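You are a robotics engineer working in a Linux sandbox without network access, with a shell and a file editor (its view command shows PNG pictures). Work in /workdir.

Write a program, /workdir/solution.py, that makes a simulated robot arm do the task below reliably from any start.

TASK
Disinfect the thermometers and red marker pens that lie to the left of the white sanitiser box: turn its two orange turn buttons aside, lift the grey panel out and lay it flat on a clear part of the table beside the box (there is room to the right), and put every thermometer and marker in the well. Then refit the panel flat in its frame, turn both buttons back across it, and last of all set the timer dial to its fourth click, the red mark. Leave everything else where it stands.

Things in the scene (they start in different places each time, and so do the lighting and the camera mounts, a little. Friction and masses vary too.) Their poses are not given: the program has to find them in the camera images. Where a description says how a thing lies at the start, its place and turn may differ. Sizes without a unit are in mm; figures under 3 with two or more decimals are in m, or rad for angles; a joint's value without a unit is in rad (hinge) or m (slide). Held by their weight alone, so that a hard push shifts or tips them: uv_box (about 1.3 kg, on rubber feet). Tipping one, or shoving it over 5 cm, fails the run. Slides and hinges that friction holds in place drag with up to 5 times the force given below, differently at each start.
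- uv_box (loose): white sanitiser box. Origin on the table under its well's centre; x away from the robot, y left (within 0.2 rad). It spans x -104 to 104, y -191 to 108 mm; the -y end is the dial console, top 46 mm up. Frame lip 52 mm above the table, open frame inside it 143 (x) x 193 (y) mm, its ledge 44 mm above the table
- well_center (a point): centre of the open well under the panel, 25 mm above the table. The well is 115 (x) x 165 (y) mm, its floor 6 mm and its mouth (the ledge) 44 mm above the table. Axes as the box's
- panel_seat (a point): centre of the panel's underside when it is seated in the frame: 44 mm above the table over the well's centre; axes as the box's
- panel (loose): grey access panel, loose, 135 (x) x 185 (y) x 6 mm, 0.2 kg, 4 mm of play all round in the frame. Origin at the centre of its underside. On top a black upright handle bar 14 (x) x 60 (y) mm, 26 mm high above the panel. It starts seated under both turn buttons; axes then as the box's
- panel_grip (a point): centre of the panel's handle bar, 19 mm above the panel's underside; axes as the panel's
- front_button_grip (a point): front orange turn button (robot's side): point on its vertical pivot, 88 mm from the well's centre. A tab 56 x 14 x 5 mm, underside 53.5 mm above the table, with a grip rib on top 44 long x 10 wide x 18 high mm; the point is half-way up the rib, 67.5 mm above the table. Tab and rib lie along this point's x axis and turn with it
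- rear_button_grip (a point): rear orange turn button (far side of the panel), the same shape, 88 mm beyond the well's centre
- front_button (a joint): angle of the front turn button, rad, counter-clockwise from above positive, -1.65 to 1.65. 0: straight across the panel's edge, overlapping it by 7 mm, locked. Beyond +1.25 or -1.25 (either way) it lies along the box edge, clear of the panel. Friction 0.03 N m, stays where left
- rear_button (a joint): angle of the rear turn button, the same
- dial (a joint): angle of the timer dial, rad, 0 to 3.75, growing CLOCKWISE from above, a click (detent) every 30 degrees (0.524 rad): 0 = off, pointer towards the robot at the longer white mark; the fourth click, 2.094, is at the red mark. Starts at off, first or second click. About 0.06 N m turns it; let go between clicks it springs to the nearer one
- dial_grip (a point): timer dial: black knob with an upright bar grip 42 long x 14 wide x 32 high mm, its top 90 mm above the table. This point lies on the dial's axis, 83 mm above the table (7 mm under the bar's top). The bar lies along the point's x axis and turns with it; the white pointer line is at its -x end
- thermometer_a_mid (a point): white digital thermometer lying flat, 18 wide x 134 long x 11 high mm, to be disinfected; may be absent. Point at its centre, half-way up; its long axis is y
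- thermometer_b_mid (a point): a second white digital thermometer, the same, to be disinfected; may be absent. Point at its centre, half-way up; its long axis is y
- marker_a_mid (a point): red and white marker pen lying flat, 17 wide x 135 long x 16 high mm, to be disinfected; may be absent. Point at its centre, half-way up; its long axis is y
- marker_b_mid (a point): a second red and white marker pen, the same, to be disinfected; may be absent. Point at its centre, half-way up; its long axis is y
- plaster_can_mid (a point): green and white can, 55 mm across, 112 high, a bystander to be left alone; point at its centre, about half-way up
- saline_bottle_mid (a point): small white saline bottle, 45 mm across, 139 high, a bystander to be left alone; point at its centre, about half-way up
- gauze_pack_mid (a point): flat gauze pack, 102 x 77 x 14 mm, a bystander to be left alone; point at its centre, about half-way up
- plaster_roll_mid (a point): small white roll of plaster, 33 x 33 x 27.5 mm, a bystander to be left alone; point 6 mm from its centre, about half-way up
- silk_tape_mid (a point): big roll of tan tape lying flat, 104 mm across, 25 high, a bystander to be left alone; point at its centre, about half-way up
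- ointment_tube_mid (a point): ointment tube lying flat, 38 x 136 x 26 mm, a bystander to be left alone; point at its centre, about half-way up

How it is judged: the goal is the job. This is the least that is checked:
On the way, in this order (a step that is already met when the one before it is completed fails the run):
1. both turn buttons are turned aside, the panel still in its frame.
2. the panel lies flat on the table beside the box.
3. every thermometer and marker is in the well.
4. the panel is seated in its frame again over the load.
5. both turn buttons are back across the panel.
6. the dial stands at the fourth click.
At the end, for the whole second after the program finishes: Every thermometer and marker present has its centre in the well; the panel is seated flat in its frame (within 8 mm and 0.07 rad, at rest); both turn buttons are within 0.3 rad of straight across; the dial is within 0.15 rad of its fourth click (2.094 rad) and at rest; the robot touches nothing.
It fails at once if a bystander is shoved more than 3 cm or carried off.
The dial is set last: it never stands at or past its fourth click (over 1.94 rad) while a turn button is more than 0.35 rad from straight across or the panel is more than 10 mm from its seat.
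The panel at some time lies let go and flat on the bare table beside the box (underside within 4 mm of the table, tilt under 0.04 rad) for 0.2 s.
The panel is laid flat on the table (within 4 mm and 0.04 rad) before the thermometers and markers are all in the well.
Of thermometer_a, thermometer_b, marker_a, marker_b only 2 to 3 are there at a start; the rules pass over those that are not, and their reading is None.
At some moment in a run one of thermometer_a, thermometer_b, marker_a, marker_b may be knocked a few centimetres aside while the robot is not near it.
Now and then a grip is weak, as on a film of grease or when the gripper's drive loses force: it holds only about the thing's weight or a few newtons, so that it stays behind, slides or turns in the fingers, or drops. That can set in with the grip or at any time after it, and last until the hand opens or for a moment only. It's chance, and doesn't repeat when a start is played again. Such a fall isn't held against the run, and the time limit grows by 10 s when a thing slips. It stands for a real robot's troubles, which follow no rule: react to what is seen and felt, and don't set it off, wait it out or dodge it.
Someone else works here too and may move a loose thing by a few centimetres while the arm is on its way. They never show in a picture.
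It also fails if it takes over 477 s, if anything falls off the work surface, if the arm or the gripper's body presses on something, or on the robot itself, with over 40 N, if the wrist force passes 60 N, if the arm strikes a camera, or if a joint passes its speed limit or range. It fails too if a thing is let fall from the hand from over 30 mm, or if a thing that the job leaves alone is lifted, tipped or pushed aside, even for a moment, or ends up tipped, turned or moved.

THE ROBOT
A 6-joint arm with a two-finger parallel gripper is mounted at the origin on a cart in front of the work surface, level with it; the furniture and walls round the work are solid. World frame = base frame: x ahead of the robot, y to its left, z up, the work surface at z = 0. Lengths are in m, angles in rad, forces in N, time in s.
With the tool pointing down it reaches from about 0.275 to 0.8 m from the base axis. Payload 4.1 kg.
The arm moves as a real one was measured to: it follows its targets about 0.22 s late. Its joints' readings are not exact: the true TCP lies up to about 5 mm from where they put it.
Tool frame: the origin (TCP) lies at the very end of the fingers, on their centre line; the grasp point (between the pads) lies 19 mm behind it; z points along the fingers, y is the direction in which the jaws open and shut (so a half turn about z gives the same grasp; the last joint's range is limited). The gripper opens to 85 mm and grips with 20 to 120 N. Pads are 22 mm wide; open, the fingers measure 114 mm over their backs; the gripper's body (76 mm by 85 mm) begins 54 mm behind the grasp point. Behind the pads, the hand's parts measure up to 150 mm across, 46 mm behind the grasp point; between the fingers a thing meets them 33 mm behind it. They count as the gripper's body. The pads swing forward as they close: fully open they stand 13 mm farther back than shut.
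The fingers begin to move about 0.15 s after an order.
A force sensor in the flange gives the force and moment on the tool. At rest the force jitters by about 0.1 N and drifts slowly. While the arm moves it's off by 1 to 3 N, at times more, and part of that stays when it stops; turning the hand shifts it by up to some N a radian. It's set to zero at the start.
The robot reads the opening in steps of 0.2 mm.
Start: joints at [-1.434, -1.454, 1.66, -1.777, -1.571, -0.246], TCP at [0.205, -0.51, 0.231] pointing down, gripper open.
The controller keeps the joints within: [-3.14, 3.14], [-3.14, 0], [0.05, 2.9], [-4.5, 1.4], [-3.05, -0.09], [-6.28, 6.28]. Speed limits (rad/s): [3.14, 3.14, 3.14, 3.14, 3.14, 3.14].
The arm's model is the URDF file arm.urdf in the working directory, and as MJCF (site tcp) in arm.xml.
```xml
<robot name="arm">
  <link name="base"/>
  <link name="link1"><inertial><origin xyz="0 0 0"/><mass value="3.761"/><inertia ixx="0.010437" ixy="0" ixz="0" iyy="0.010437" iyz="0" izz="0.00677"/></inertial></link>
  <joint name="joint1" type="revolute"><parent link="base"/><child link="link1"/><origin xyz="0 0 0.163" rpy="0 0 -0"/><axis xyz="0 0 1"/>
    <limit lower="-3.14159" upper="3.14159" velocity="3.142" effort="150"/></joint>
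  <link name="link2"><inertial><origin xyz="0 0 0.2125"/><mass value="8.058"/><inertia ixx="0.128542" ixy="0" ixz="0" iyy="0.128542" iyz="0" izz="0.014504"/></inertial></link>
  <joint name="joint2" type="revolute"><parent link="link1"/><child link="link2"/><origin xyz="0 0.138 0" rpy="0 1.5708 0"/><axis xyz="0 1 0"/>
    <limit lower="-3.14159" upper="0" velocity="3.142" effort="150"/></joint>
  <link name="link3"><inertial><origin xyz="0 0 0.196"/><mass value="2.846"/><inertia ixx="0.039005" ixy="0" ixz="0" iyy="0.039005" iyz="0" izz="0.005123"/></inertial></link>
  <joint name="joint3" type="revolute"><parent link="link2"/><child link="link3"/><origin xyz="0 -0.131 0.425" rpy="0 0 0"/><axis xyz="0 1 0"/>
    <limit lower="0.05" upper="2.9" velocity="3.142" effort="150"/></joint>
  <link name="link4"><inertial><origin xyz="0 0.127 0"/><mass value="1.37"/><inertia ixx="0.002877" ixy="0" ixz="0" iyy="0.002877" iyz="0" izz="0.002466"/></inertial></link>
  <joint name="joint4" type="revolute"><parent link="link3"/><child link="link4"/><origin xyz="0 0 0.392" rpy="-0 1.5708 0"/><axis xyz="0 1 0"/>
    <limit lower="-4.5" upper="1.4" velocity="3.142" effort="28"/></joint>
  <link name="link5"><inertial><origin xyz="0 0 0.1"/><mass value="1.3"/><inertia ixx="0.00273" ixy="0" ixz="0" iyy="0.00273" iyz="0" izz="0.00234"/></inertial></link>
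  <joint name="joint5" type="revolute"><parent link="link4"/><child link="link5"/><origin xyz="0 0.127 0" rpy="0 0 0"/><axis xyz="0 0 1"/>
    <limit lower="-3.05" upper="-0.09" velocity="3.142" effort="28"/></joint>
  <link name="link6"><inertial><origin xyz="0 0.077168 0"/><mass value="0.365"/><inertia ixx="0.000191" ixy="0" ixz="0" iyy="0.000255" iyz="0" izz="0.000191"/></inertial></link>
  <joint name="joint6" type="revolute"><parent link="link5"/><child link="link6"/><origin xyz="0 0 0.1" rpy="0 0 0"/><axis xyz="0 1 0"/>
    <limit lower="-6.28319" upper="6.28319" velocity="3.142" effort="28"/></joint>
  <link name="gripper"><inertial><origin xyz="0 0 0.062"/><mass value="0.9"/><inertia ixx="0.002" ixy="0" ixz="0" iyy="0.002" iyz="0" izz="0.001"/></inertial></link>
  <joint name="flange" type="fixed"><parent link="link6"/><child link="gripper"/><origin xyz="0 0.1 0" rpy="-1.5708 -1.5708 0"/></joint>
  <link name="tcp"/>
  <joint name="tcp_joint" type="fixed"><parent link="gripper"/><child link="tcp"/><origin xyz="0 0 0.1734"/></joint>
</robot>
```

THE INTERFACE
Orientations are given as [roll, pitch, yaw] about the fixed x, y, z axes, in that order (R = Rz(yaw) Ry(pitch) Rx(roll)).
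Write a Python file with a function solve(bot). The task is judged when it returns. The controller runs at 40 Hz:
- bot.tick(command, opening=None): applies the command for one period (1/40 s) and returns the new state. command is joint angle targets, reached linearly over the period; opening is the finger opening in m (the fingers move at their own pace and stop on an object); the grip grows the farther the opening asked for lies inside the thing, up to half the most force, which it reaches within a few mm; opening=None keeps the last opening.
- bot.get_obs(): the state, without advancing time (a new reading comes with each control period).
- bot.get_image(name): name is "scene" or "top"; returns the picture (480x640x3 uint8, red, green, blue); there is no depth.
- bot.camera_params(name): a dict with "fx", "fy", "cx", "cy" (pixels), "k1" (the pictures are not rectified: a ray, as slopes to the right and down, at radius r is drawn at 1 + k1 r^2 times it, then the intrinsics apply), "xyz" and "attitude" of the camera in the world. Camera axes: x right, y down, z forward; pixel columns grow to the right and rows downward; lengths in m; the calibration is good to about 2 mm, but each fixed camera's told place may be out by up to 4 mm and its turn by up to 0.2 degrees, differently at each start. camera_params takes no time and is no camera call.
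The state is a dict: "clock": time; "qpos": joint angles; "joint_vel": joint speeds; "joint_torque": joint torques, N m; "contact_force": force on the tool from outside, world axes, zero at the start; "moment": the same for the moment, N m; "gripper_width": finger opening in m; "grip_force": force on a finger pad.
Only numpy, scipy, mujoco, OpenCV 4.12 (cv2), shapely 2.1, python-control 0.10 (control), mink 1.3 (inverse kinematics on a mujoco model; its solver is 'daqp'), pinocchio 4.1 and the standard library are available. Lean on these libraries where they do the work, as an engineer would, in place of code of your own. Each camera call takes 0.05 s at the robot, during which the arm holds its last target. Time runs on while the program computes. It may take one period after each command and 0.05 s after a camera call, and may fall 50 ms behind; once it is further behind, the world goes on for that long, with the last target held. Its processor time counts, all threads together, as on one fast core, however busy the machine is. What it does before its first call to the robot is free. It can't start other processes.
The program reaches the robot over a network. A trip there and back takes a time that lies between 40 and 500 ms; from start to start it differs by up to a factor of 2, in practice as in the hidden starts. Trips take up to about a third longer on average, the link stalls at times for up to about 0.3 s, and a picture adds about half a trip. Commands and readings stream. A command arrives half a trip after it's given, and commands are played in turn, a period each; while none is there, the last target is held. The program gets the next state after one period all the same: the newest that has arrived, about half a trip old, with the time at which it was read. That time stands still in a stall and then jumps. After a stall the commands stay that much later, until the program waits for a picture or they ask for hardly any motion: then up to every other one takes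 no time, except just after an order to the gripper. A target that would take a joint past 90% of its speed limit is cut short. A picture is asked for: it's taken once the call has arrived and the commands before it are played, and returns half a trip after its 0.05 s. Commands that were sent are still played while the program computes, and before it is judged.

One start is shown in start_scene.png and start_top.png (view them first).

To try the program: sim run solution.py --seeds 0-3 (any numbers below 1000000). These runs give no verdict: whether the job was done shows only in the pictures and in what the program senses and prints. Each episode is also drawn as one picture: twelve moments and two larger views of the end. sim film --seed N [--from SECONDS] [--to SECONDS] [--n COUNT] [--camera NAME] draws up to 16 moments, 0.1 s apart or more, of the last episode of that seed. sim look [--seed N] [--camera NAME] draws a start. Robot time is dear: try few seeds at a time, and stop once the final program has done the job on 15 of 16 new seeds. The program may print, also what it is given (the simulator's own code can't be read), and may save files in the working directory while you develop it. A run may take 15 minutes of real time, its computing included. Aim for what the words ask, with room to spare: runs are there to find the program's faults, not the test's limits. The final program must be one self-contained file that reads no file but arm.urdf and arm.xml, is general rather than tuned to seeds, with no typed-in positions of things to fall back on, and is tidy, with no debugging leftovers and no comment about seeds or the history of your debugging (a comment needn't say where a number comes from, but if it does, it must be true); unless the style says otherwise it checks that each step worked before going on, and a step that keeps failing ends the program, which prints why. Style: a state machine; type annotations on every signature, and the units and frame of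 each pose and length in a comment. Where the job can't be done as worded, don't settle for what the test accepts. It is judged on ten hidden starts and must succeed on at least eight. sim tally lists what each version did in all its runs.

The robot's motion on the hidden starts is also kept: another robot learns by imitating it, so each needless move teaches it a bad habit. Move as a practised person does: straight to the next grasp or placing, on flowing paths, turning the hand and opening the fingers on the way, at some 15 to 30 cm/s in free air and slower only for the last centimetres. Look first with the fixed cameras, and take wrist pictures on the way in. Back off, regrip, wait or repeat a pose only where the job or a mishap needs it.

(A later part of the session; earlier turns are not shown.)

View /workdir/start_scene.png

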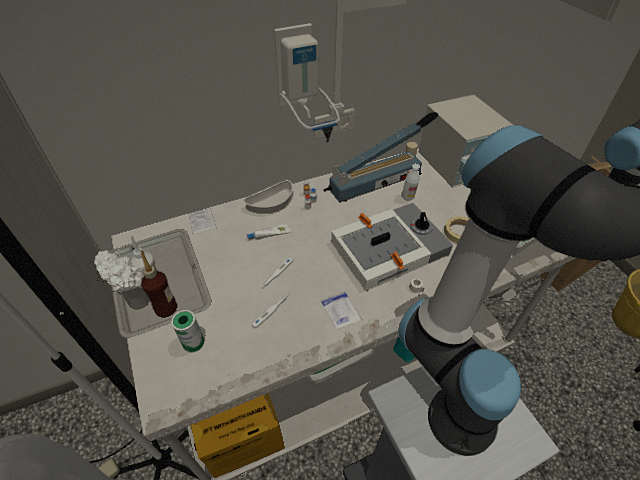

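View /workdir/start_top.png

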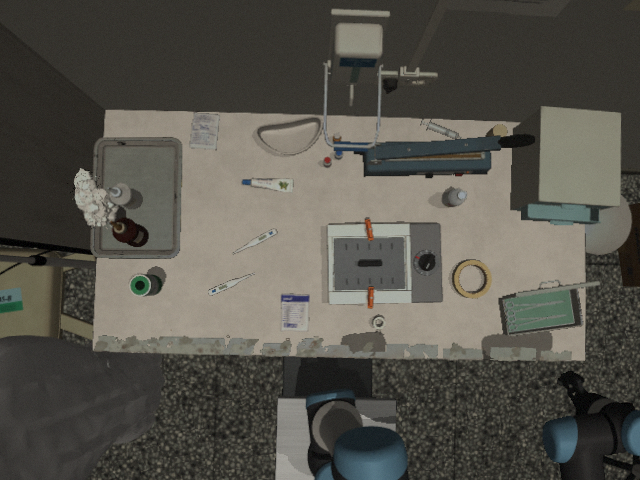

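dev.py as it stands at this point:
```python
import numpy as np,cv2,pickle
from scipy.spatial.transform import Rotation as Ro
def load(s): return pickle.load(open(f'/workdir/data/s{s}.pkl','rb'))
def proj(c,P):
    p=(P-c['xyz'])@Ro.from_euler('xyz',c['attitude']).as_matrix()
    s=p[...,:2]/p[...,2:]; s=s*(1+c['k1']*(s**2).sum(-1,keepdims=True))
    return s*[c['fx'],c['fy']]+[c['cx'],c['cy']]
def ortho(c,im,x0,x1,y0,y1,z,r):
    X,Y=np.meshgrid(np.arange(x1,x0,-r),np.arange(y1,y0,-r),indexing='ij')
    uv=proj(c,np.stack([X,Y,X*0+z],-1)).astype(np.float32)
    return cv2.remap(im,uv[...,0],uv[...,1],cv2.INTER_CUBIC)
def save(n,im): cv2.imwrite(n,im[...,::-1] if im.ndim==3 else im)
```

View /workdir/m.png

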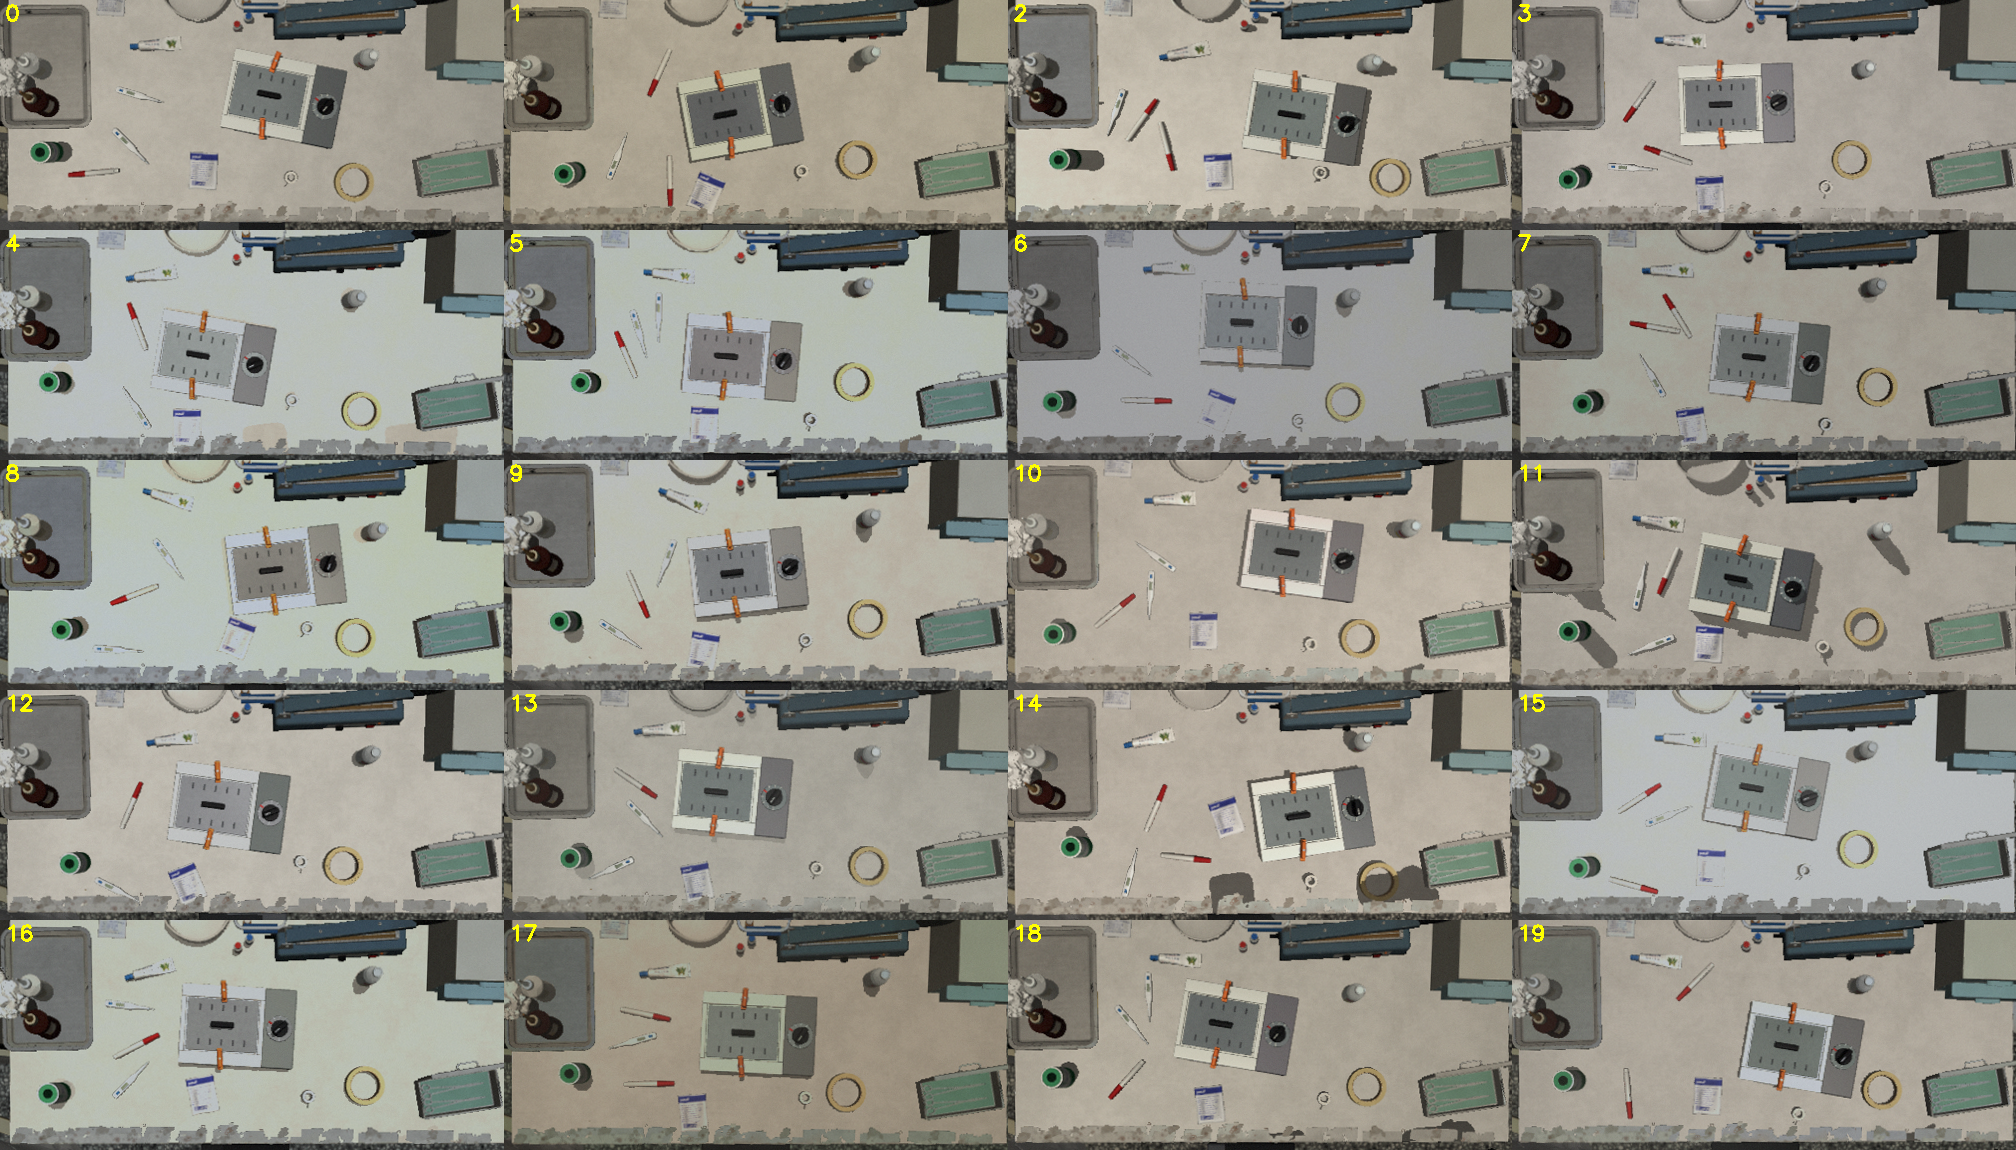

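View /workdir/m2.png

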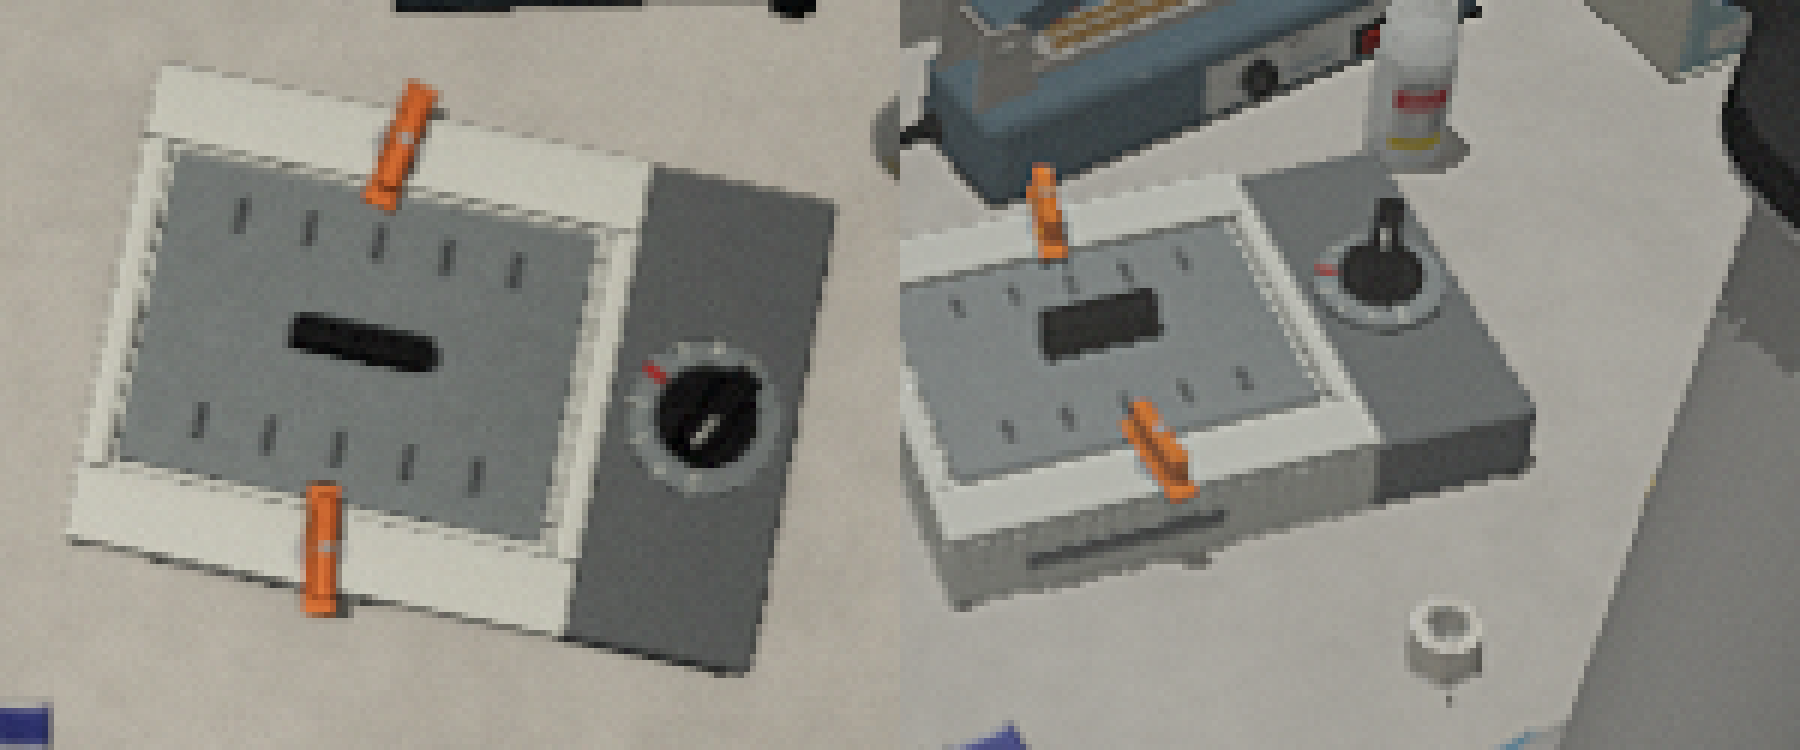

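```bash
cd /workdir; python3 -c "
from dev import *
o=[]
for s in (2,5,6,13):
  d=load(s); o.append(np.vstack([ortho(d['cam'][n],d[n][0],.27,.72,.17,.52,0.008,.0007) for n in ('top','scene')]))
save('m.png',np.hstack(o))
# mean box
def back(c,uv,z):
  s=cv2.undistortPoints(np.array(uv,float).reshape(-1,1,2),np.array([[c['fx'],0,c['cx']],[0,c['fy'],c['cy']],[0,0,1]]),np.array([c['k1'],0,0,0])).reshape(-1,2)
  r=np.c_[s,np.ones(len(s))]@Ro.from_euler('xyz',c['attitude']).as_matrix().T
  return c['xyz']+r*((z-c['xyz'][2])/r[:,2:])
acc={'top':[],'scene':[]}
for s in range(20):
  d=load(s); P={}
  for n in acc:
    c=d['cam'][n]; im=d[n][0].astype(float); r,g,b=im.transpose(2,0,1)
    m=(r-b>.55*r)&(g>.3*r)&(g<.68*r)&(r>80)
    k,l,st,ce=cv2.connectedComponentsWithStats(m.astype('u1'))
    p=back(c,ce,.066); p=[q for q,a in zip(p[1:],st[1:,4]) if a>35 and .35<q[0]<.74 and abs(q[1])<.25]
    if len(p)!=2: print(s,n,p); continue
    p.sort(key=lambda q:q[0]); ctr=(p[0]+p[1])/2; v=p[1]-p[0]; a=np.arctan2(v[1],v[0]); P[n]=np.r_[ctr[:2],a,np.linalg.norm(v)]
    X,Y=np.meshgrid(np.arange(.13,-.13,-.0004),np.arange(.14,-.22,-.0004),indexing='ij')
    uv=proj(c,np.stack([ctr[0]+X*np.cos(a)-Y*np.sin(a),ctr[1]+X*np.sin(a)+Y*np.cos(a),X*0+.048],-1)).astype('f4')
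    acc[n].append(cv2.remap(im,uv[...,0],uv[...,1],cv2.INTER_CUBIC))
  if len(P)==2: print(s,P['top'].round(4),((P['scene']-P['top'])*1000).round(1))
save('m2.png',np.hstack([np.mean(acc[n],0)*1.2 for n in acc]).clip(0,255).astype('u1'))
"
```

View /workdir/m.png

View /workdir/m2.png

```text
0 [ 0.5973 -0.0383 -0.1944  0.1742] [-11.3   0.9  -2.5  -0.3]
1 [0.5484 0.0831 0.1784 0.1746] [-0.9 -1.3 -2.9 -0.5]
2 [ 0.5455 -0.0726 -0.1676  0.1731] [-10.5   7.7   3.9   1.9]
3 top [array([0.67876639, 0.11823987, 0.066     ]), array([0.64773447, 0.11945709, 0.066     ]), array([0.48720369, 0.11265513, 0.066     ])]
4 [ 0.5216  0.144  -0.1697  0.173 ] [-3.2  1.8  6.5  0.4]
5 top [array([0.6032822 , 0.07301306, 0.066     ]), array([0.44485613, 0.08680338, 0.066     ]), array([0.41706535, 0.09042294, 0.066     ])]
6 top [array([0.68796938, 0.04521603, 0.066     ])]
7 [ 0.5148  0.0305 -0.1076  0.1744] [-12.4   3.9  -6.3  -0.8]
8 [ 0.5589 -0.043   0.1166  0.176 ] [ 2.3 -0.1 -4.2  0.4]
9 [0.5493 0.0645 0.1115 0.176 ] [-10.3   3.2  -2.   -1.3]
10 [ 0.6028 -0.066  -0.1404  0.1746] [-1.5 -0.  -0.   0.6]
11 [ 0.5363  0.0766 -0.1851  0.1733] [-4.1  4.  -4.2 -1.1]
12 top [array([0.6313053 , 0.09271017, 0.066     ]), array([0.47297004, 0.11215555, 0.066     ]), array([0.44410851, 0.11892337, 0.066     ])]
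12 scene [array([0.45407908, 0.11330624, 0.066     ])]
13 [ 0.5807  0.1051 -0.0966  0.1738] [-7.5  1.7  0.5 -0.4]
14 scene [array([0.37002486, 0.17276306, 0.066     ])]
15 top []
16 [ 0.5703  0.0815 -0.062   0.1743] [-2.2  8.5 -1.7 -0.7]
17 top [array([0.63965436, 0.03385237, 0.066     ]), array([0.59145072, 0.24924855, 0.066     ]), array([0.47999935, 0.04436655, 0.066     ]), array([0.45045145, 0.04163393, 0.066     ]), array([0.42095953, 0.23920375, 0.066     ])]
18 top [array([0.65834817, 0.09056694, 0.066     ]), array([0.50193072, 0.11637659, 0.066     ]), array([0.47302011, 0.12265711, 0.066     ])]
19 top [array([0.65272761, 0.21099761, 0.066     ]), array([ 0.60071326, -0.0703426 ,  0.066     ]), array([ 0.43042859, -0.04039883,  0.066     ])]
```

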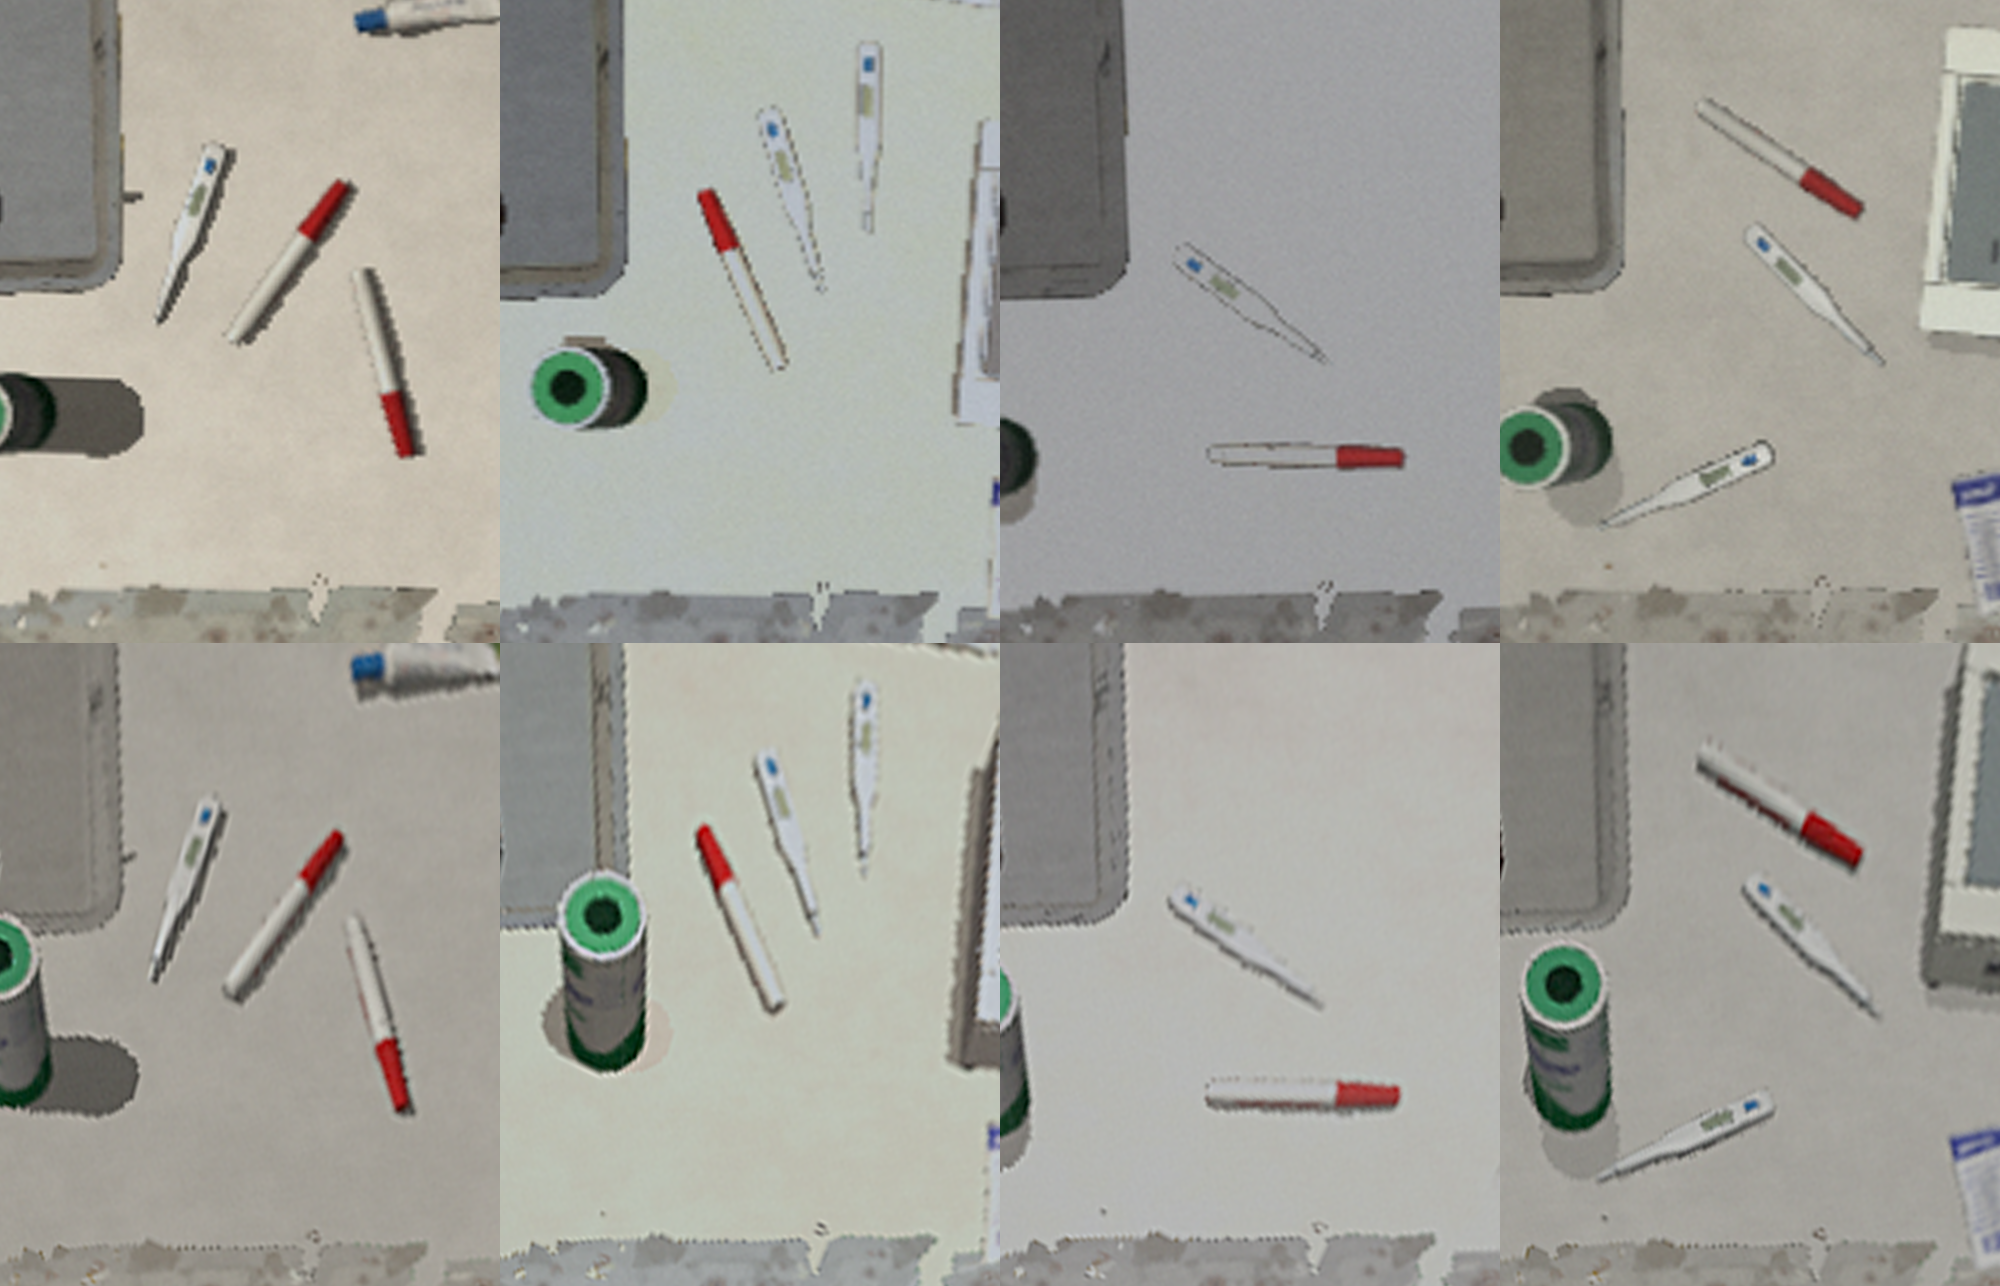

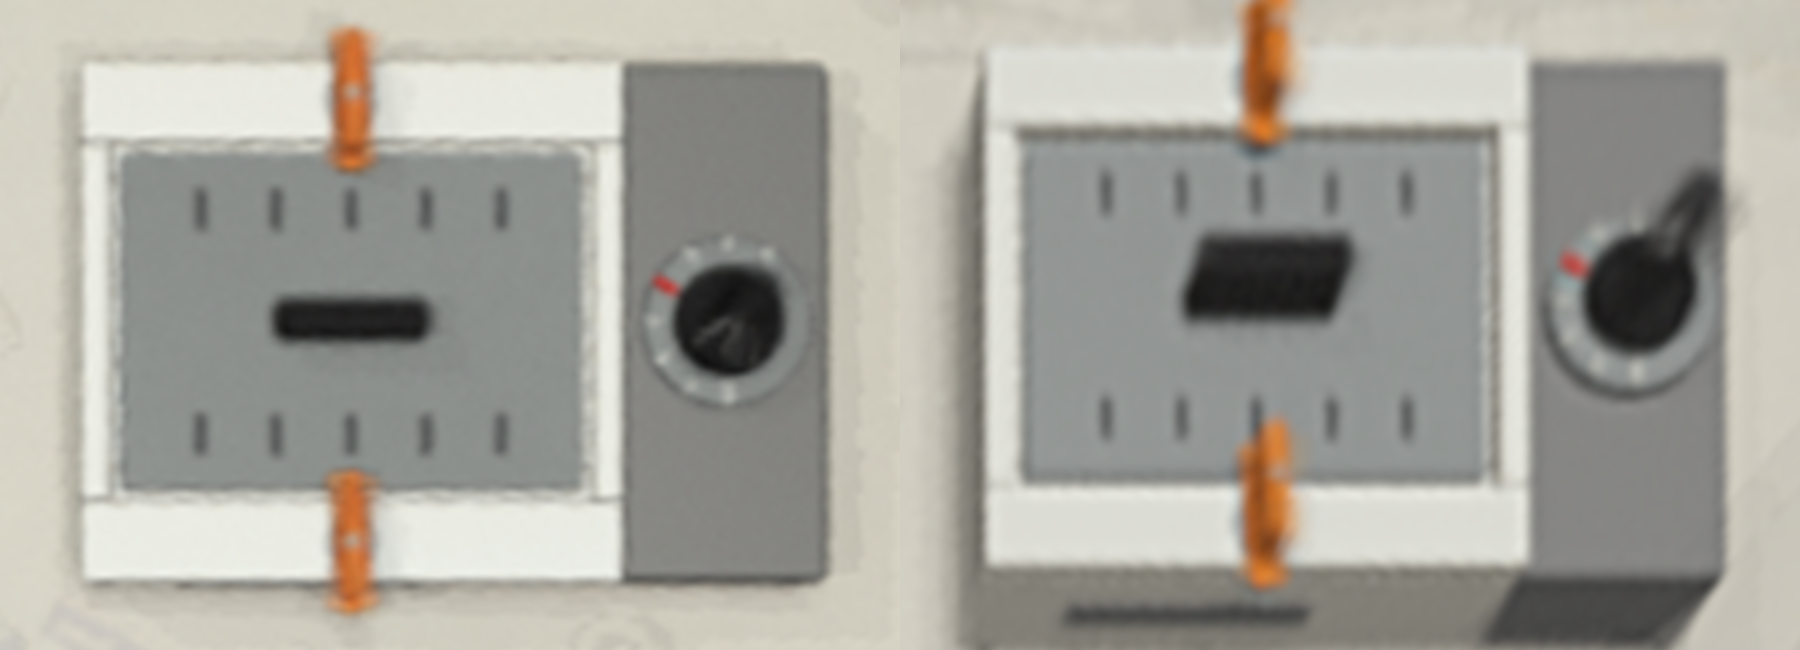

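```bash
cd /workdir; mkdir -p src; cat > src/1_base.py <<'E'
"""Load, close and start the sanitiser box: a state machine over two fixed cameras and touch.

Units: m, rad, s and N throughout; "px" marks picture coordinates.
Frames: "world" is the robot's base frame (x ahead, y left, z up, table at z = 0). "box", "panel",
"button", "dial" and "tool" are the frames of the task description; "item" has its origin at a
thermometer's or marker's centre and x towards its head or cap. Yaw is about world z.
"""
from __future__ import annotations

from dataclasses import dataclass
from enum import Enum, auto
from itertools import product
from typing import Any, Callable, Sequence

import cv2
import mink
import mujoco
import numpy as np
import shapely
from scipy import ndimage
from scipy.spatial.transform import Rotation

Array = np.ndarray
Part = tuple[Array, str]  # corners of a convex solid (N x 3, m) and the name of its colour

# Box, m, box frame.
BOX_X, BOX_Y = (-0.104, 0.104), (-0.191, 0.108)
CONSOLE_EDGE_Y, CONSOLE_Z = -0.1085, 0.046
FRAME_HALF, LIP_Z, LEDGE_Z = (0.0715, 0.0965), 0.052, 0.044
WELL_HALF, FLOOR_Z = (0.0575, 0.0825), 0.006
BUTTON_X = (-0.088, 0.088)  # front and rear pivot
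TAB_Z, RIB_Z = (0.0535, 0.0585), (0.0585, 0.0765)
DIAL_Y, DIAL_BAR_Z = -0.1505, (0.058, 0.090)
# Panel, m, panel frame.
PANEL_HALF, PANEL_TOP, HANDLE_TOP = (0.0675, 0.0925), 0.006, 0.032
# Widths between the jaws, m.
RIB_WIDTH, HANDLE_WIDTH, DIAL_WIDTH, ITEM_WIDTH = 0.010, 0.014, 0.014, 0.018
ITEM_HALF_LENGTH = 0.0675  # m, item frame
# Dial angles, rad, clockwise from off.
CLICK = np.pi / 6
DIAL_GOAL = 4 * CLICK

PERIOD = 1 / 40  # s


class Failure(Exception):
    """A step cannot be done; the message says why."""


# ---------------------------------------------------------------------------------- geometry

def wrap(angle: float, period: float = 2 * np.pi) -> float:
    """The angle (rad) reduced to within half a period of zero."""
    return (angle + period / 2) % period - period / 2


def heading(yaw: float) -> Array:
    """Level unit vector at this yaw (rad)."""
    return np.array([np.cos(yaw), np.sin(yaw), 0.0])


def make_pose(xyz: Sequence[float], yaw: float, lean: Sequence[float] = (0.0, 0.0)) -> Array:
    """A pose: x, y, z (m), yaw (rad), then a lean as a rotation vector in the xy plane (rad)."""
    return np.array([*xyz, yaw, *lean], float)


def rotation(pose: Array) -> Array:
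    """Rotation matrix of a pose: the yaw first, then the lean."""
    lean, yaw = np.array([pose[4], pose[5], 0.0]), np.array([0.0, 0.0, pose[3]])
    return cv2.Rodrigues(lean)[0] @ cv2.Rodrigues(yaw)[0]


def to_parent(pose: Array, points: Any) -> Array:
    """Points (m) of the pose's own frame, in the frame the pose is given in."""
    return np.asarray(points) @ rotation(pose).T + pose[:3]


def to_local(pose: Array, points: Any) -> Array:
    """Points (m) of the frame the pose is given in, in the pose's own frame."""
    return (np.asarray(points) - pose[:3]) @ rotation(pose)


def at_height(pose: Array, z: float) -> Array:
    """The world pose moved vertically to height z (m)."""
    return np.array([pose[0], pose[1], z, *pose[3:]])


def raised(pose: Array, rise: float) -> Array:
    """The world pose moved up its own z axis by rise (m)."""
    return np.array([*to_parent(pose, [0, 0, rise]), *pose[3:]])


def block(xs: Sequence[float], ys: Sequence[float], zs: Sequence[float]) -> Array:
    """Corners (m) of the cuboid or rectangle with these coordinates."""
    return np.array(list(product(xs, ys, zs)), float)


def slab(half: Sequence[float], zs: Sequence[float]) -> Array:
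    """Corners (m) of a block centred on the z axis, from its half sizes in x and y."""
    return block((-half[0], half[0]), (-half[1], half[1]), zs)


def cylinder(radius: float, zs: Sequence[float]) -> Array:
    """Rim points (m) of a cylinder or disc about the z axis."""
    turn = np.linspace(0, 2 * np.pi, 16, endpoint=False)
    rim = radius * np.column_stack([np.cos(turn), np.sin(turn)])
    return np.vstack([np.column_stack([rim, np.full(len(rim), z)]) for z in zs])


def placed(pose: Array, parts: list[Part]) -> list[Part]:
    """The parts, given in the pose's own frame, in its parent frame."""
    return [(to_parent(pose, points), colour) for points, colour in parts]


E
cat > src/2_cam.py <<'E'
# ----------------------------------------------------------------------------------- cameras

class Camera:
    """A fixed camera with radial distortion."""

    def __init__(self, params: dict[str, Any]) -> None:
        self.xyz = np.array(params["xyz"], float)  # m, world; corrected as the arm touches things
        self.axes = Rotation.from_euler("xyz", params["attitude"]).as_matrix()  # camera to world
        self.focal = np.array([params["fx"], params["fy"]])  # px
        self.centre = np.array([params["cx"], params["cy"]])  # px
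        self.k1 = params["k1"]

    def project(self, points: Array) -> Array:
        """Column and row (px) of world points (m)."""
        local = (points - self.xyz) @ self.axes
        slope = local[..., :2] / np.maximum(local[..., 2:], 0.05)
        radius2 = np.minimum(slope[..., :1] ** 2 + slope[..., 1:] ** 2, 2.0)
        return slope * (1 + self.k1 * radius2) * self.focal + self.centre


@dataclass(frozen=True)
class Grid:
    """A level map: rows run along world x and columns along world y."""

    xs: tuple[float, float]  # m, world
    ys: tuple[float, float]  # m, world
    cell: float  # m

    def points(self, z: float) -> Array:
        """World positions (m) of all cells at height z (m)."""
        x, y = np.meshgrid(np.arange(*self.xs, self.cell), np.arange(*self.ys, self.cell), indexing="ij")
        return np.stack([x, y, np.full_like(x, z)], -1)

    def mask(self, corners: Array) -> Array:
        """The cells under the convex hull of world points (m)."""
        cells = (corners[:, 1::-1] - [self.ys[0], self.xs[0]]) / self.cell
        shape = len(np.arange(*self.xs, self.cell)), len(np.arange(*self.ys, self.cell))
        return fill_hull(shape, cells)


REACH_MAP = Grid((0.22, 0.84), (-0.66, 0.66), 0.002)  # the part of the table the arm can reach


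def fill_hull(shape: tuple[int, ...], corners: Array) -> Array:
    """Boolean image of the convex hull of (column, row) points."""
    hull = cv2.convexHull(np.round(corners * 16).astype(np.int32))
    return cv2.fillConvexPoly(np.zeros(shape[:2], np.uint8), hull, 1, shift=4) > 0


class View:
    """One picture, scaled so that the table is white (1, 1, 1), and where the arm hides it."""

    def __init__(self, camera: Camera, picture: Array, arm: Sequence[Array]) -> None:
        """arm: convex solids (m, world) that enclose the robot."""
        self.camera = camera
        self.seen = ~self.mask(*arm)
        table = Grid(REACH_MAP.xs, REACH_MAP.ys, 0.01).points(0.0)
        colours = self.sample(table, picture)[self.visible(table)].astype(np.float32)
        bright = colours[colours.sum(1) >= np.median(colours.sum(1))]
        self.image = picture.astype(np.float32) / np.median(bright, axis=0)

    def mask(self, *solids: Array) -> Array:
        """The pixels covered by convex solids (m, world)."""
        covered = np.zeros((480, 640), bool)
        for solid in solids:
            covered |= fill_hull(covered.shape, self.camera.project(solid))
        return covered

    def sample(self, points: Array, layer: Array | None = None) -> Array:
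        """Values of the image, or of a layer of its size, at world points (... x 3, m)."""
        layer = self.image if layer is None else layer
        pixels = self.camera.project(points).astype(np.float32).reshape(len(points), -1, 2)
        values = cv2.remap(layer, pixels, None, cv2.INTER_LINEAR, borderMode=cv2.BORDER_REPLICATE)
        return values.reshape(points.shape[:-1] + layer.shape[2:])

    def visible(self, points: Array) -> Array:
        """Which world points (... x 3, m) are not behind the arm."""
        return self.sample(points, self.seen.view(np.uint8)) > 0


def coverage(camera: Camera, parts: list[Part], pixels: Array) -> Array:
    """Paint world parts in order; the share of each colour (last: background) in each pixel (px)."""
    names = list(dict.fromkeys(colour for _, colour in parts))
    shares = np.zeros((len(names) + 1, len(pixels)), np.float32)
    bare = shares[-1]
    bare[:] = 1
    for points, colour in reversed(parts):
        hull = cv2.convexHull(camera.project(points).astype(np.float32))[:, 0]
        edge = np.roll(hull, -1, axis=0) - hull
        outward = edge[:, ::-1] * np.float32([1, -1]) / (np.hypot(*edge.T)[:, None] + 1e-9)
        rows = slice(*np.searchsorted(pixels[:, 1], [hull[:, 1].min() - 2, hull[:, 1].max() + 2]))
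        outside = (outward @ pixels[rows].T - (outward * hull).sum(1)[:, None]).max(0)
        share = np.clip(0.5 - outside / 1.8, 0, 1) * bare[rows]
        shares[names.index(colour), rows] += share
        bare[rows] -= share
    return shares.T


def fit_model(model: Callable[[Array], list[Part]], guess: Array, steps: Array,
              regions: Sequence[tuple[View, Array]], rounds: int = 12) -> tuple[Array, float]:
    """Adjust a model's parameters until it matches the masked regions of the views.

    Its colours are solved for on the way, so the lighting does not matter. steps are parameter
    changes that move it by a fraction of a pixel. Also returns the share of contrast explained.
    """
    regions = [(view, mask & view.seen) for view, mask in regions]
    data = [(view.camera, np.argwhere(mask)[:, ::-1].astype(np.float32), view.image[mask])
            for view, mask in regions if mask.sum() > 100]
    weights = [np.ones((len(pixels), 1), np.float32) for _, pixels, _ in data]
    params, explained = np.array(guess, float), [0.0]
    for _ in range(rounds if data else 0):
        parts, nudged = model(params), [model(params + step) for step in np.diag(steps)]
        normal, gradient, explained = 1e-3 * np.eye(len(steps)), np.zeros(len(steps)), []
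        for (camera, pixels, observed), weight in zip(data, weights):
            shares = coverage(camera, parts, pixels)
            weighted = (shares * weight).T
            colours = np.linalg.solve(weighted @ shares + 1e-3 * np.eye(len(weighted)), weighted @ observed)
            error = observed - shares @ colours
            weight[:] = 1 / (1 + (error ** 2).sum(1, keepdims=True) / 0.3 ** 2)
            slopes = np.array([((coverage(camera, p, pixels) - shares) @ colours).ravel() for p in nudged])
            normal += (slopes * np.repeat(weight, 3)) @ slopes.T
            gradient += slopes @ (weight * error).ravel()
            explained.append(1 - np.abs(error).mean() / np.abs(observed - observed.mean(0)).mean())
        change = np.clip(np.linalg.solve(normal, gradient), -8, 8)
        params += change * steps
        if np.abs(change).max() < 0.2:
            break
    return params, float(np.mean(explained))


# ------------------------------------------------------------------- finding the box and panel

BOX_PARTS: list[Part] = [  # m, box frame
    (block(BOX_X, (BOX_Y[0], CONSOLE_EDGE_Y), (0.002, CONSOLE_Z)), "console side"),
    (block(BOX_X, (BOX_Y[0], CONSOLE_EDGE_Y), [CONSOLE_Z]), "console"),
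    (block(BOX_X, (CONSOLE_EDGE_Y, BOX_Y[1]), (CONSOLE_Z, LIP_Z)), "side"),
    (block(BOX_X[:1], (CONSOLE_EDGE_Y, BOX_Y[1]), (0.002, LIP_Z)), "side"),
    (block(BOX_X, (CONSOLE_EDGE_Y, BOX_Y[1]), [LIP_Z]), "frame"),
    (cylinder(0.033, [0.047]) + [0, DIAL_Y, 0], "scale"),
    (cylinder(0.021, (0.048, DIAL_BAR_Z[0])) + [0, DIAL_Y, 0], "knob"),
]
DIAL_PARTS: list[Part] = [  # m, dial frame
    (slab((0.021, DIAL_WIDTH / 2), DIAL_BAR_Z), "knob"),
    (block((-0.020, -0.003), (-0.0015, 0.0015), DIAL_BAR_Z[1:]), "pointer"),
]
BUTTON_PARTS: list[Part] = [  # m, button frame
    (slab((0.028, 0.007), TAB_Z), "orange"),
    (slab((0.022, RIB_WIDTH / 2), RIB_Z), "orange"),
]
SLOTS = block((-0.045, 0.045), np.linspace(-0.06, 0.06, 5), [PANEL_TOP])  # centres, m, panel frame
PANEL_PARTS: list[Part] = [  # m, panel frame
    (slab(PANEL_HALF, [PANEL_TOP]), "panel"),
    *[(slab((0.008, 0.0015), [0.0]) + slot, "slot") for slot in SLOTS],
    (slab((HANDLE_WIDTH / 2, 0.030), (PANEL_TOP, HANDLE_TOP)), "handle"),
]


@dataclass
class Box:
    """The sanitiser box as last seen."""

    pose: Array  # world, m and rad
    buttons: Array  # front and rear, rad, counter-clockwise from straight across
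    dial: float  # rad, clockwise from off

    def button_pose(self, index: int, angle: float, z: float = 0.0) -> Array:
        """World pose on a button's pivot at height z (m), with the button at this angle (rad)."""
        return make_pose(to_parent(self.pose, [BUTTON_X[index], 0, z]), self.pose[3] + angle)

    def dial_pose(self, angle: float, z: float = 0.0) -> Array:
        """World pose on the dial's axis at height z (m), with the dial at this angle (rad)."""
        return make_pose(to_parent(self.pose, [0, DIAL_Y, z]), self.pose[3] - angle)

    def seat(self) -> Array:
        """World pose of a perfectly seated panel."""
        return raised(self.pose, LEDGE_Z)

    def parts(self) -> list[Part]:
        """The box's visible parts (m, world)."""
        parts = placed(self.pose, BOX_PARTS) + placed(self.dial_pose(self.dial), DIAL_PARTS)
        for index, angle in enumerate(self.buttons):
            parts += placed(self.button_pose(index, angle), BUTTON_PARTS)
        return parts


def orangeness(colours: Array) -> Array:
    """About 0.4 on the turn buttons and 0 on grey, red and yellow things."""
    red, green, blue = np.moveaxis(colours, -1, 0)
    return np.clip(np.minimum(red - green, 2 * (green - blue)) / (red + 0.2), 0, 0.4)


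def blackness(colours: Array) -> Array:
    """1 on black things and 0 on light or coloured ones."""
    return np.clip((0.55 - colours.max(-1)) / 0.4, 0, 1)


def read_button(view: View, box: Box, index: int) -> float:
    """Coarse angle (rad) of a turn button."""
    angles = np.linspace(-np.pi / 2, np.pi / 2, 37)
    rib = block(np.linspace(-0.024, 0.024, 13), (-0.003, 0.003), [np.mean(RIB_Z)])
    points = np.array([to_parent(box.button_pose(index, angle), rib) for angle in angles])
    return float(angles[orangeness(view.sample(points)).sum(1).argmax()])


def read_dial(view: View, box: Box) -> float:
    """Coarse angle (rad) of the dial: where a light line lies between black flanks."""
    angles = np.arange(-0.2, 3.9, 0.04)
    lines = block(np.linspace(-0.018, -0.005, 7), (-0.0045, 0.0, 0.0045), DIAL_BAR_Z[1:])
    points = np.array([to_parent(box.dial_pose(angle), lines) for angle in angles])
    light = view.sample(points).mean(-1).reshape(len(angles), -1, 3).mean(1)
    return float(angles[(light[:, 1] - np.maximum(light[:, 0], light[:, 2])).argmax()])


def search_box(view: View) -> Box | None:
    """Coarse box pose: two orange buttons with the black dial to their right."""
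    points = REACH_MAP.points(np.mean(RIB_Z))
    colours = view.sample(points)
    orange = cv2.GaussianBlur(orangeness(colours), (0, 0), 7)
    peaks = points[(orange == ndimage.maximum_filter(orange, 21)) & (orange > 0.04)]
    best, best_score = None, 0.3
    for front, rear in product(peaks, repeat=2):
        span = rear - front
        if span[0] > 0 and abs(np.linalg.norm(span) - np.ptp(BUTTON_X)) < 0.025:
            pose = at_height(make_pose((front + rear) / 2, np.arctan2(span[1], span[0])), 0.0)
            knob = to_parent(pose, cylinder(0.012, DIAL_BAR_Z[:1]) + [0, DIAL_Y, 0])
            score = blackness(view.sample(knob)).mean()
            if score > best_score:
                best, best_score = Box(pose, np.zeros(2), CLICK), score
    return best


def fit_box(view: View, guess: Box) -> tuple[Box, float]:
    """Refine the box's pose and its button and dial angles; also the quality of the match (0 to 1)."""
    def build(params: Array) -> Box:
        return Box(make_pose([*params[:2], 0.0], params[2]), params[3:5], params[5])

    top = to_parent(guess.pose, block((-0.098, 0.098), (-0.185, 0.04), [LIP_Z]))
    around = [to_parent(guess.button_pose(i, 0.0), cylinder(0.032, (LIP_Z, RIB_Z[1]))) for i in (0, 1)]
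    dial = to_parent(guess.dial_pose(0.0), cylinder(0.025, DIAL_BAR_Z))
    opening = to_parent(guess.pose, slab(np.add(FRAME_HALF, 0.002), [LIP_Z]))
    region = view.mask(top, dial, *around) & ~view.mask(opening)
    start = np.array([*guess.pose[[0, 1, 3]], *guess.buttons, guess.dial])
    steps = np.array([0.0005, 0.0005, 0.004, 0.025, 0.025, 0.04])
    params, quality = fit_model(lambda p: build(p).parts(), start, steps, [(view, region)])
    return build(params), quality


def fit_panel(views: Sequence[View], guess: Array, level: bool) -> tuple[Array, float]:
    """Refine the panel's world pose; also the quality of the match (0 to 1).

    A level panel keeps the guess's height and lean.
    """
    free = [0, 1, 3] if level else [0, 1, 2, 3, 4, 5]
    steps = np.array([0.0005, 0.0005, 0.0005, 0.007, 0.01, 0.01])

    def build(params: Array) -> Array:
        pose = guess.copy()
        pose[free] = params
        return pose

    face = to_parent(guess, slab(np.subtract(PANEL_HALF, 0.010), [PANEL_TOP]))
    params, quality = fit_model(lambda p: placed(build(p), PANEL_PARTS), guess[free], steps[free],
                                [(view, view.mask(face)) for view in views])
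    return build(params), quality


E
cat > t1.py <<'E'
import time,dev,sys
open('lib.py','w').write(open('src/1_base.py').read()+open('src/2_cam.py').read())
from lib import *
np.set_printoptions(precision=2,suppress=True,linewidth=200)
for s in range(20):
    d=dev.load(s); V={n:View(Camera(d['cam'][n]),d[n][0],[]) for n in('top','scene')}
    t=time.process_time(); b0=search_box(V['top']); t1=time.process_time()
    b,q=fit_box(V['top'],b0); t2=time.process_time(); b.dial=read_dial(V['top'],b); b,q=fit_box(V['top'],b)
    c,qc=fit_box(V['scene'],b); c.dial=b.dial;c.buttons=b.buttons; c,qc=fit_box(V['scene'],c)
    t3=time.process_time();p,qp=fit_panel([V['top']],b.seat(),True);t4=time.process_time(); p2,qp2=fit_panel([V['scene']],c.seat(),True)
    i=[0,1,3]
    print(s,(b0.pose-b.pose)[i]*1e3,'sc',(c.pose-b.pose)[i]*1e3,b.buttons,c.buttons,np.array([b.dial,c.dial,read_dial(V['scene'],c)]),'pan',(p-b.pose)[i]*1e3,(p2-c.pose)[i]*1e3,np.array([q,qc,qp,qp2]),np.array([t1-t,t2-t1,t4-t3]))
E
OMP_NUM_THREADS=1 python3 t1.py
```

```text
0 [-2.54  0.91 10.87] sc [-4.54 -1.9  -6.24] [ 0.19 -0.19] [ 0.13 -0.16] [0.52 0.49 0.44] pan [ 0.92  0.28 -0.76] [-2.8   1.19  5.28] [0.89 0.72 0.69 0.74] [0.04 0.07 0.01]
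1 [-1.1  -0.84 -5.73] sc [ 2.71 -2.77  2.16] [-0.12  0.11] [-0.17  0.03] [-0.03  0.1   0.08] pan [-0.45 -0.93  3.66] [-0.48 -0.76  4.99] [0.87 0.81 0.69 0.76] [0.02 0.12 0.02]
2 [-2.28  0.91  0.2 ] sc [-6.64  6.33  5.84] [0.17 0.14] [0.15 0.07] [0.55 0.51 0.48] pan [0.28 0.05 0.64] [-0.05 -0.29 -2.53] [0.85 0.79 0.73 0.72] [0.02 0.05 0.01]
3 [-1.71 -0.81 -0.13] sc [2.89 3.9  2.51] [ 0.09 -0.1 ] [ 0.   -0.13] [1.07 1.01 1.04] pan [-0.48 -0.07  0.25] [-0.3  -0.39 -1.6 ] [0.82 0.81 0.64 0.73] [0.03 0.12 0.01]
4 [ 2.64 -1.28 -0.8 ] sc [ 2.84 -0.16 10.86] [0.18 0.02] [ 0.1  -0.02] [1.05 0.97 0.96] pan [ 0.03 -0.43  1.48] [ 0.13 -0.61 -1.16] [0.85 0.84 0.78 0.81] [0.03 0.05 0.02]
5 [ 1.12 -0.21  7.25] sc [ 3.9   0.35 10.36] [-0.03  0.19] [-0.14  0.09] [0.51 0.53 0.52] pan [-0.86 -0.7   2.41] [ 0.05 -0.27 -3.12] [0.82 0.81 0.73 0.74] [0.02 0.07 0.02]
6 [ -2.35  -0.59 -10.36] sc [3.85 1.89 3.22] [0.1  0.18] [0.02 0.11] [0.01 0.11 0.  ] pan [ 0.68  0.04 -0.31] [ 0.4   0.21 -0.71] [0.83 0.78 0.75 0.8 ] [0.03 0.12 0.01]
7 [ 0.16 -0.4  -5.05] sc [-6.17  1.23  0.27] [-0.17 -0.05] [-0.19 -0.12] [0.52 0.53 0.56] pan [-0.28  0.32  0.68] [-0.43  0.14 -0.79] [0.87 0.84 0.68 0.76] [0.03 0.06 0.01]
8 [-0.21  1.34 -9.93] sc [ 7.33 -0.96  2.36] [0.04 0.06] [-0.09  0.  ] [0.52 0.54 0.56] pan [ 1.09 -0.61 -0.17] [ 1.31 -0.22  1.06] [0.83 0.79 0.72 0.73] [0.02 0.05 0.01]
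9 [-2.95 -0.81  4.23] sc [-7.08  1.28  4.66] [0.11 0.06] [ 0.   -0.03] [1.09 0.97 1.  ] pan [-0.05  0.63  0.89] [-0.69  0.47  2.35] [0.79 0.8  0.71 0.78] [0.03 0.12 0.02]
10 [-3.95 -0.13  3.13] sc [ 1.42 -1.91  1.48] [0.22 0.13] [0.1  0.04] [1.03 0.99 1.  ] pan [-0.01 -1.46  2.34] [-0.09 -0.59  2.74] [0.85 0.77 0.63 0.74] [0.02 0.09 0.02]
11 [-1.27  1.25 11.09] sc [ 1.34  2.18 -2.17] [-0.19 -0.18] [-0.1  -0.19] [1.08 1.07 1.08] pan [-0.85  1.38 -1.08] [-1.38  0.66  3.97] [0.76 0.75 0.62 0.7 ] [0.03 0.13 0.01]
12 [-0.69 -0.07 -4.4 ] sc [ 0.2  -4.46  4.15] [-0.14  0.17] [-0.15  0.12] [1.08 1.02 1.  ] pan [-0.35 -0.43 -1.35] [ 0.05 -0.44 -1.25] [0.88 0.81 0.66 0.74] [0.03 0.06 0.02]
13 [-0.95 -0.01 -6.42] sc [-2.49 -0.66  2.89] [-0.06 -0.08] [-0.1  -0.13] [0.57 0.53 0.52] pan [-1.05  1.16 -0.05] [-0.3   0.97 -1.35] [0.86 0.84 0.72 0.78] [0.03 0.04 0.01]
14 [-0.17 -0.03 -0.61] sc [ 2.7  -0.04 -4.83] [-0.2  -0.11] [-0.24 -0.18] [-0.01  0.05  0.  ] pan [ 1.39 -0.21 -2.27] [ 0.95 -1.06  1.26] [0.82 0.83 0.67 0.71] [0.03 0.1  0.02]
15 [-1.43  0.05 -6.22] sc [-2.09 -3.83 -2.07] [ 0.01 -0.1 ] [-0.02 -0.14] [1.03 0.94 0.96] pan [ 0.14 -1.33  0.55] [ 0.17 -1.33 -0.69] [0.76 0.82 0.68 0.74] [0.03 0.09 0.02]
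16 [-3.97 -0.98  2.37] sc [1.51 6.9  0.16] [0.07 0.09] [0.04 0.04] [0.82 0.74 0.8 ] pan [-0.06 -1.2   1.28] [-0.57 -1.49 -1.96] [0.84 0.81 0.77 0.8 ] [0.02 0.09 0.02]
17 [-0.5  -0.51  7.92] sc [5.71 1.25 5.7 ] [ 0.14 -0.08] [ 0.03 -0.14] [0.56 0.55 0.52] pan [-0.95 -0.64  0.88] [-1.44 -0.26 -2.43] [0.85 0.82 0.7  0.79] [0.03 0.04 0.02]
18 [-2.85  0.4   2.86] sc [-2.43 -4.85  0.37] [-0.04 -0.1 ] [-0.05 -0.11] [0.55 0.49 0.48] pan [ 1.11 -0.44  1.37] [ 0.93 -0.69 -1.66] [0.86 0.83 0.72 0.76] [0.03 0.04 0.02]
19 [-1.78  0.68  3.88] sc [-5.19 -4.13  3.86] [-0.01  0.01] [-0.09 -0.08] [0.55 0.52 0.48] pan [-0.3   0.17  1.13] [-0.01  0.25  0.19] [0.86 0.83 0.67 0.75] [0.03 0.04 0.01]
```

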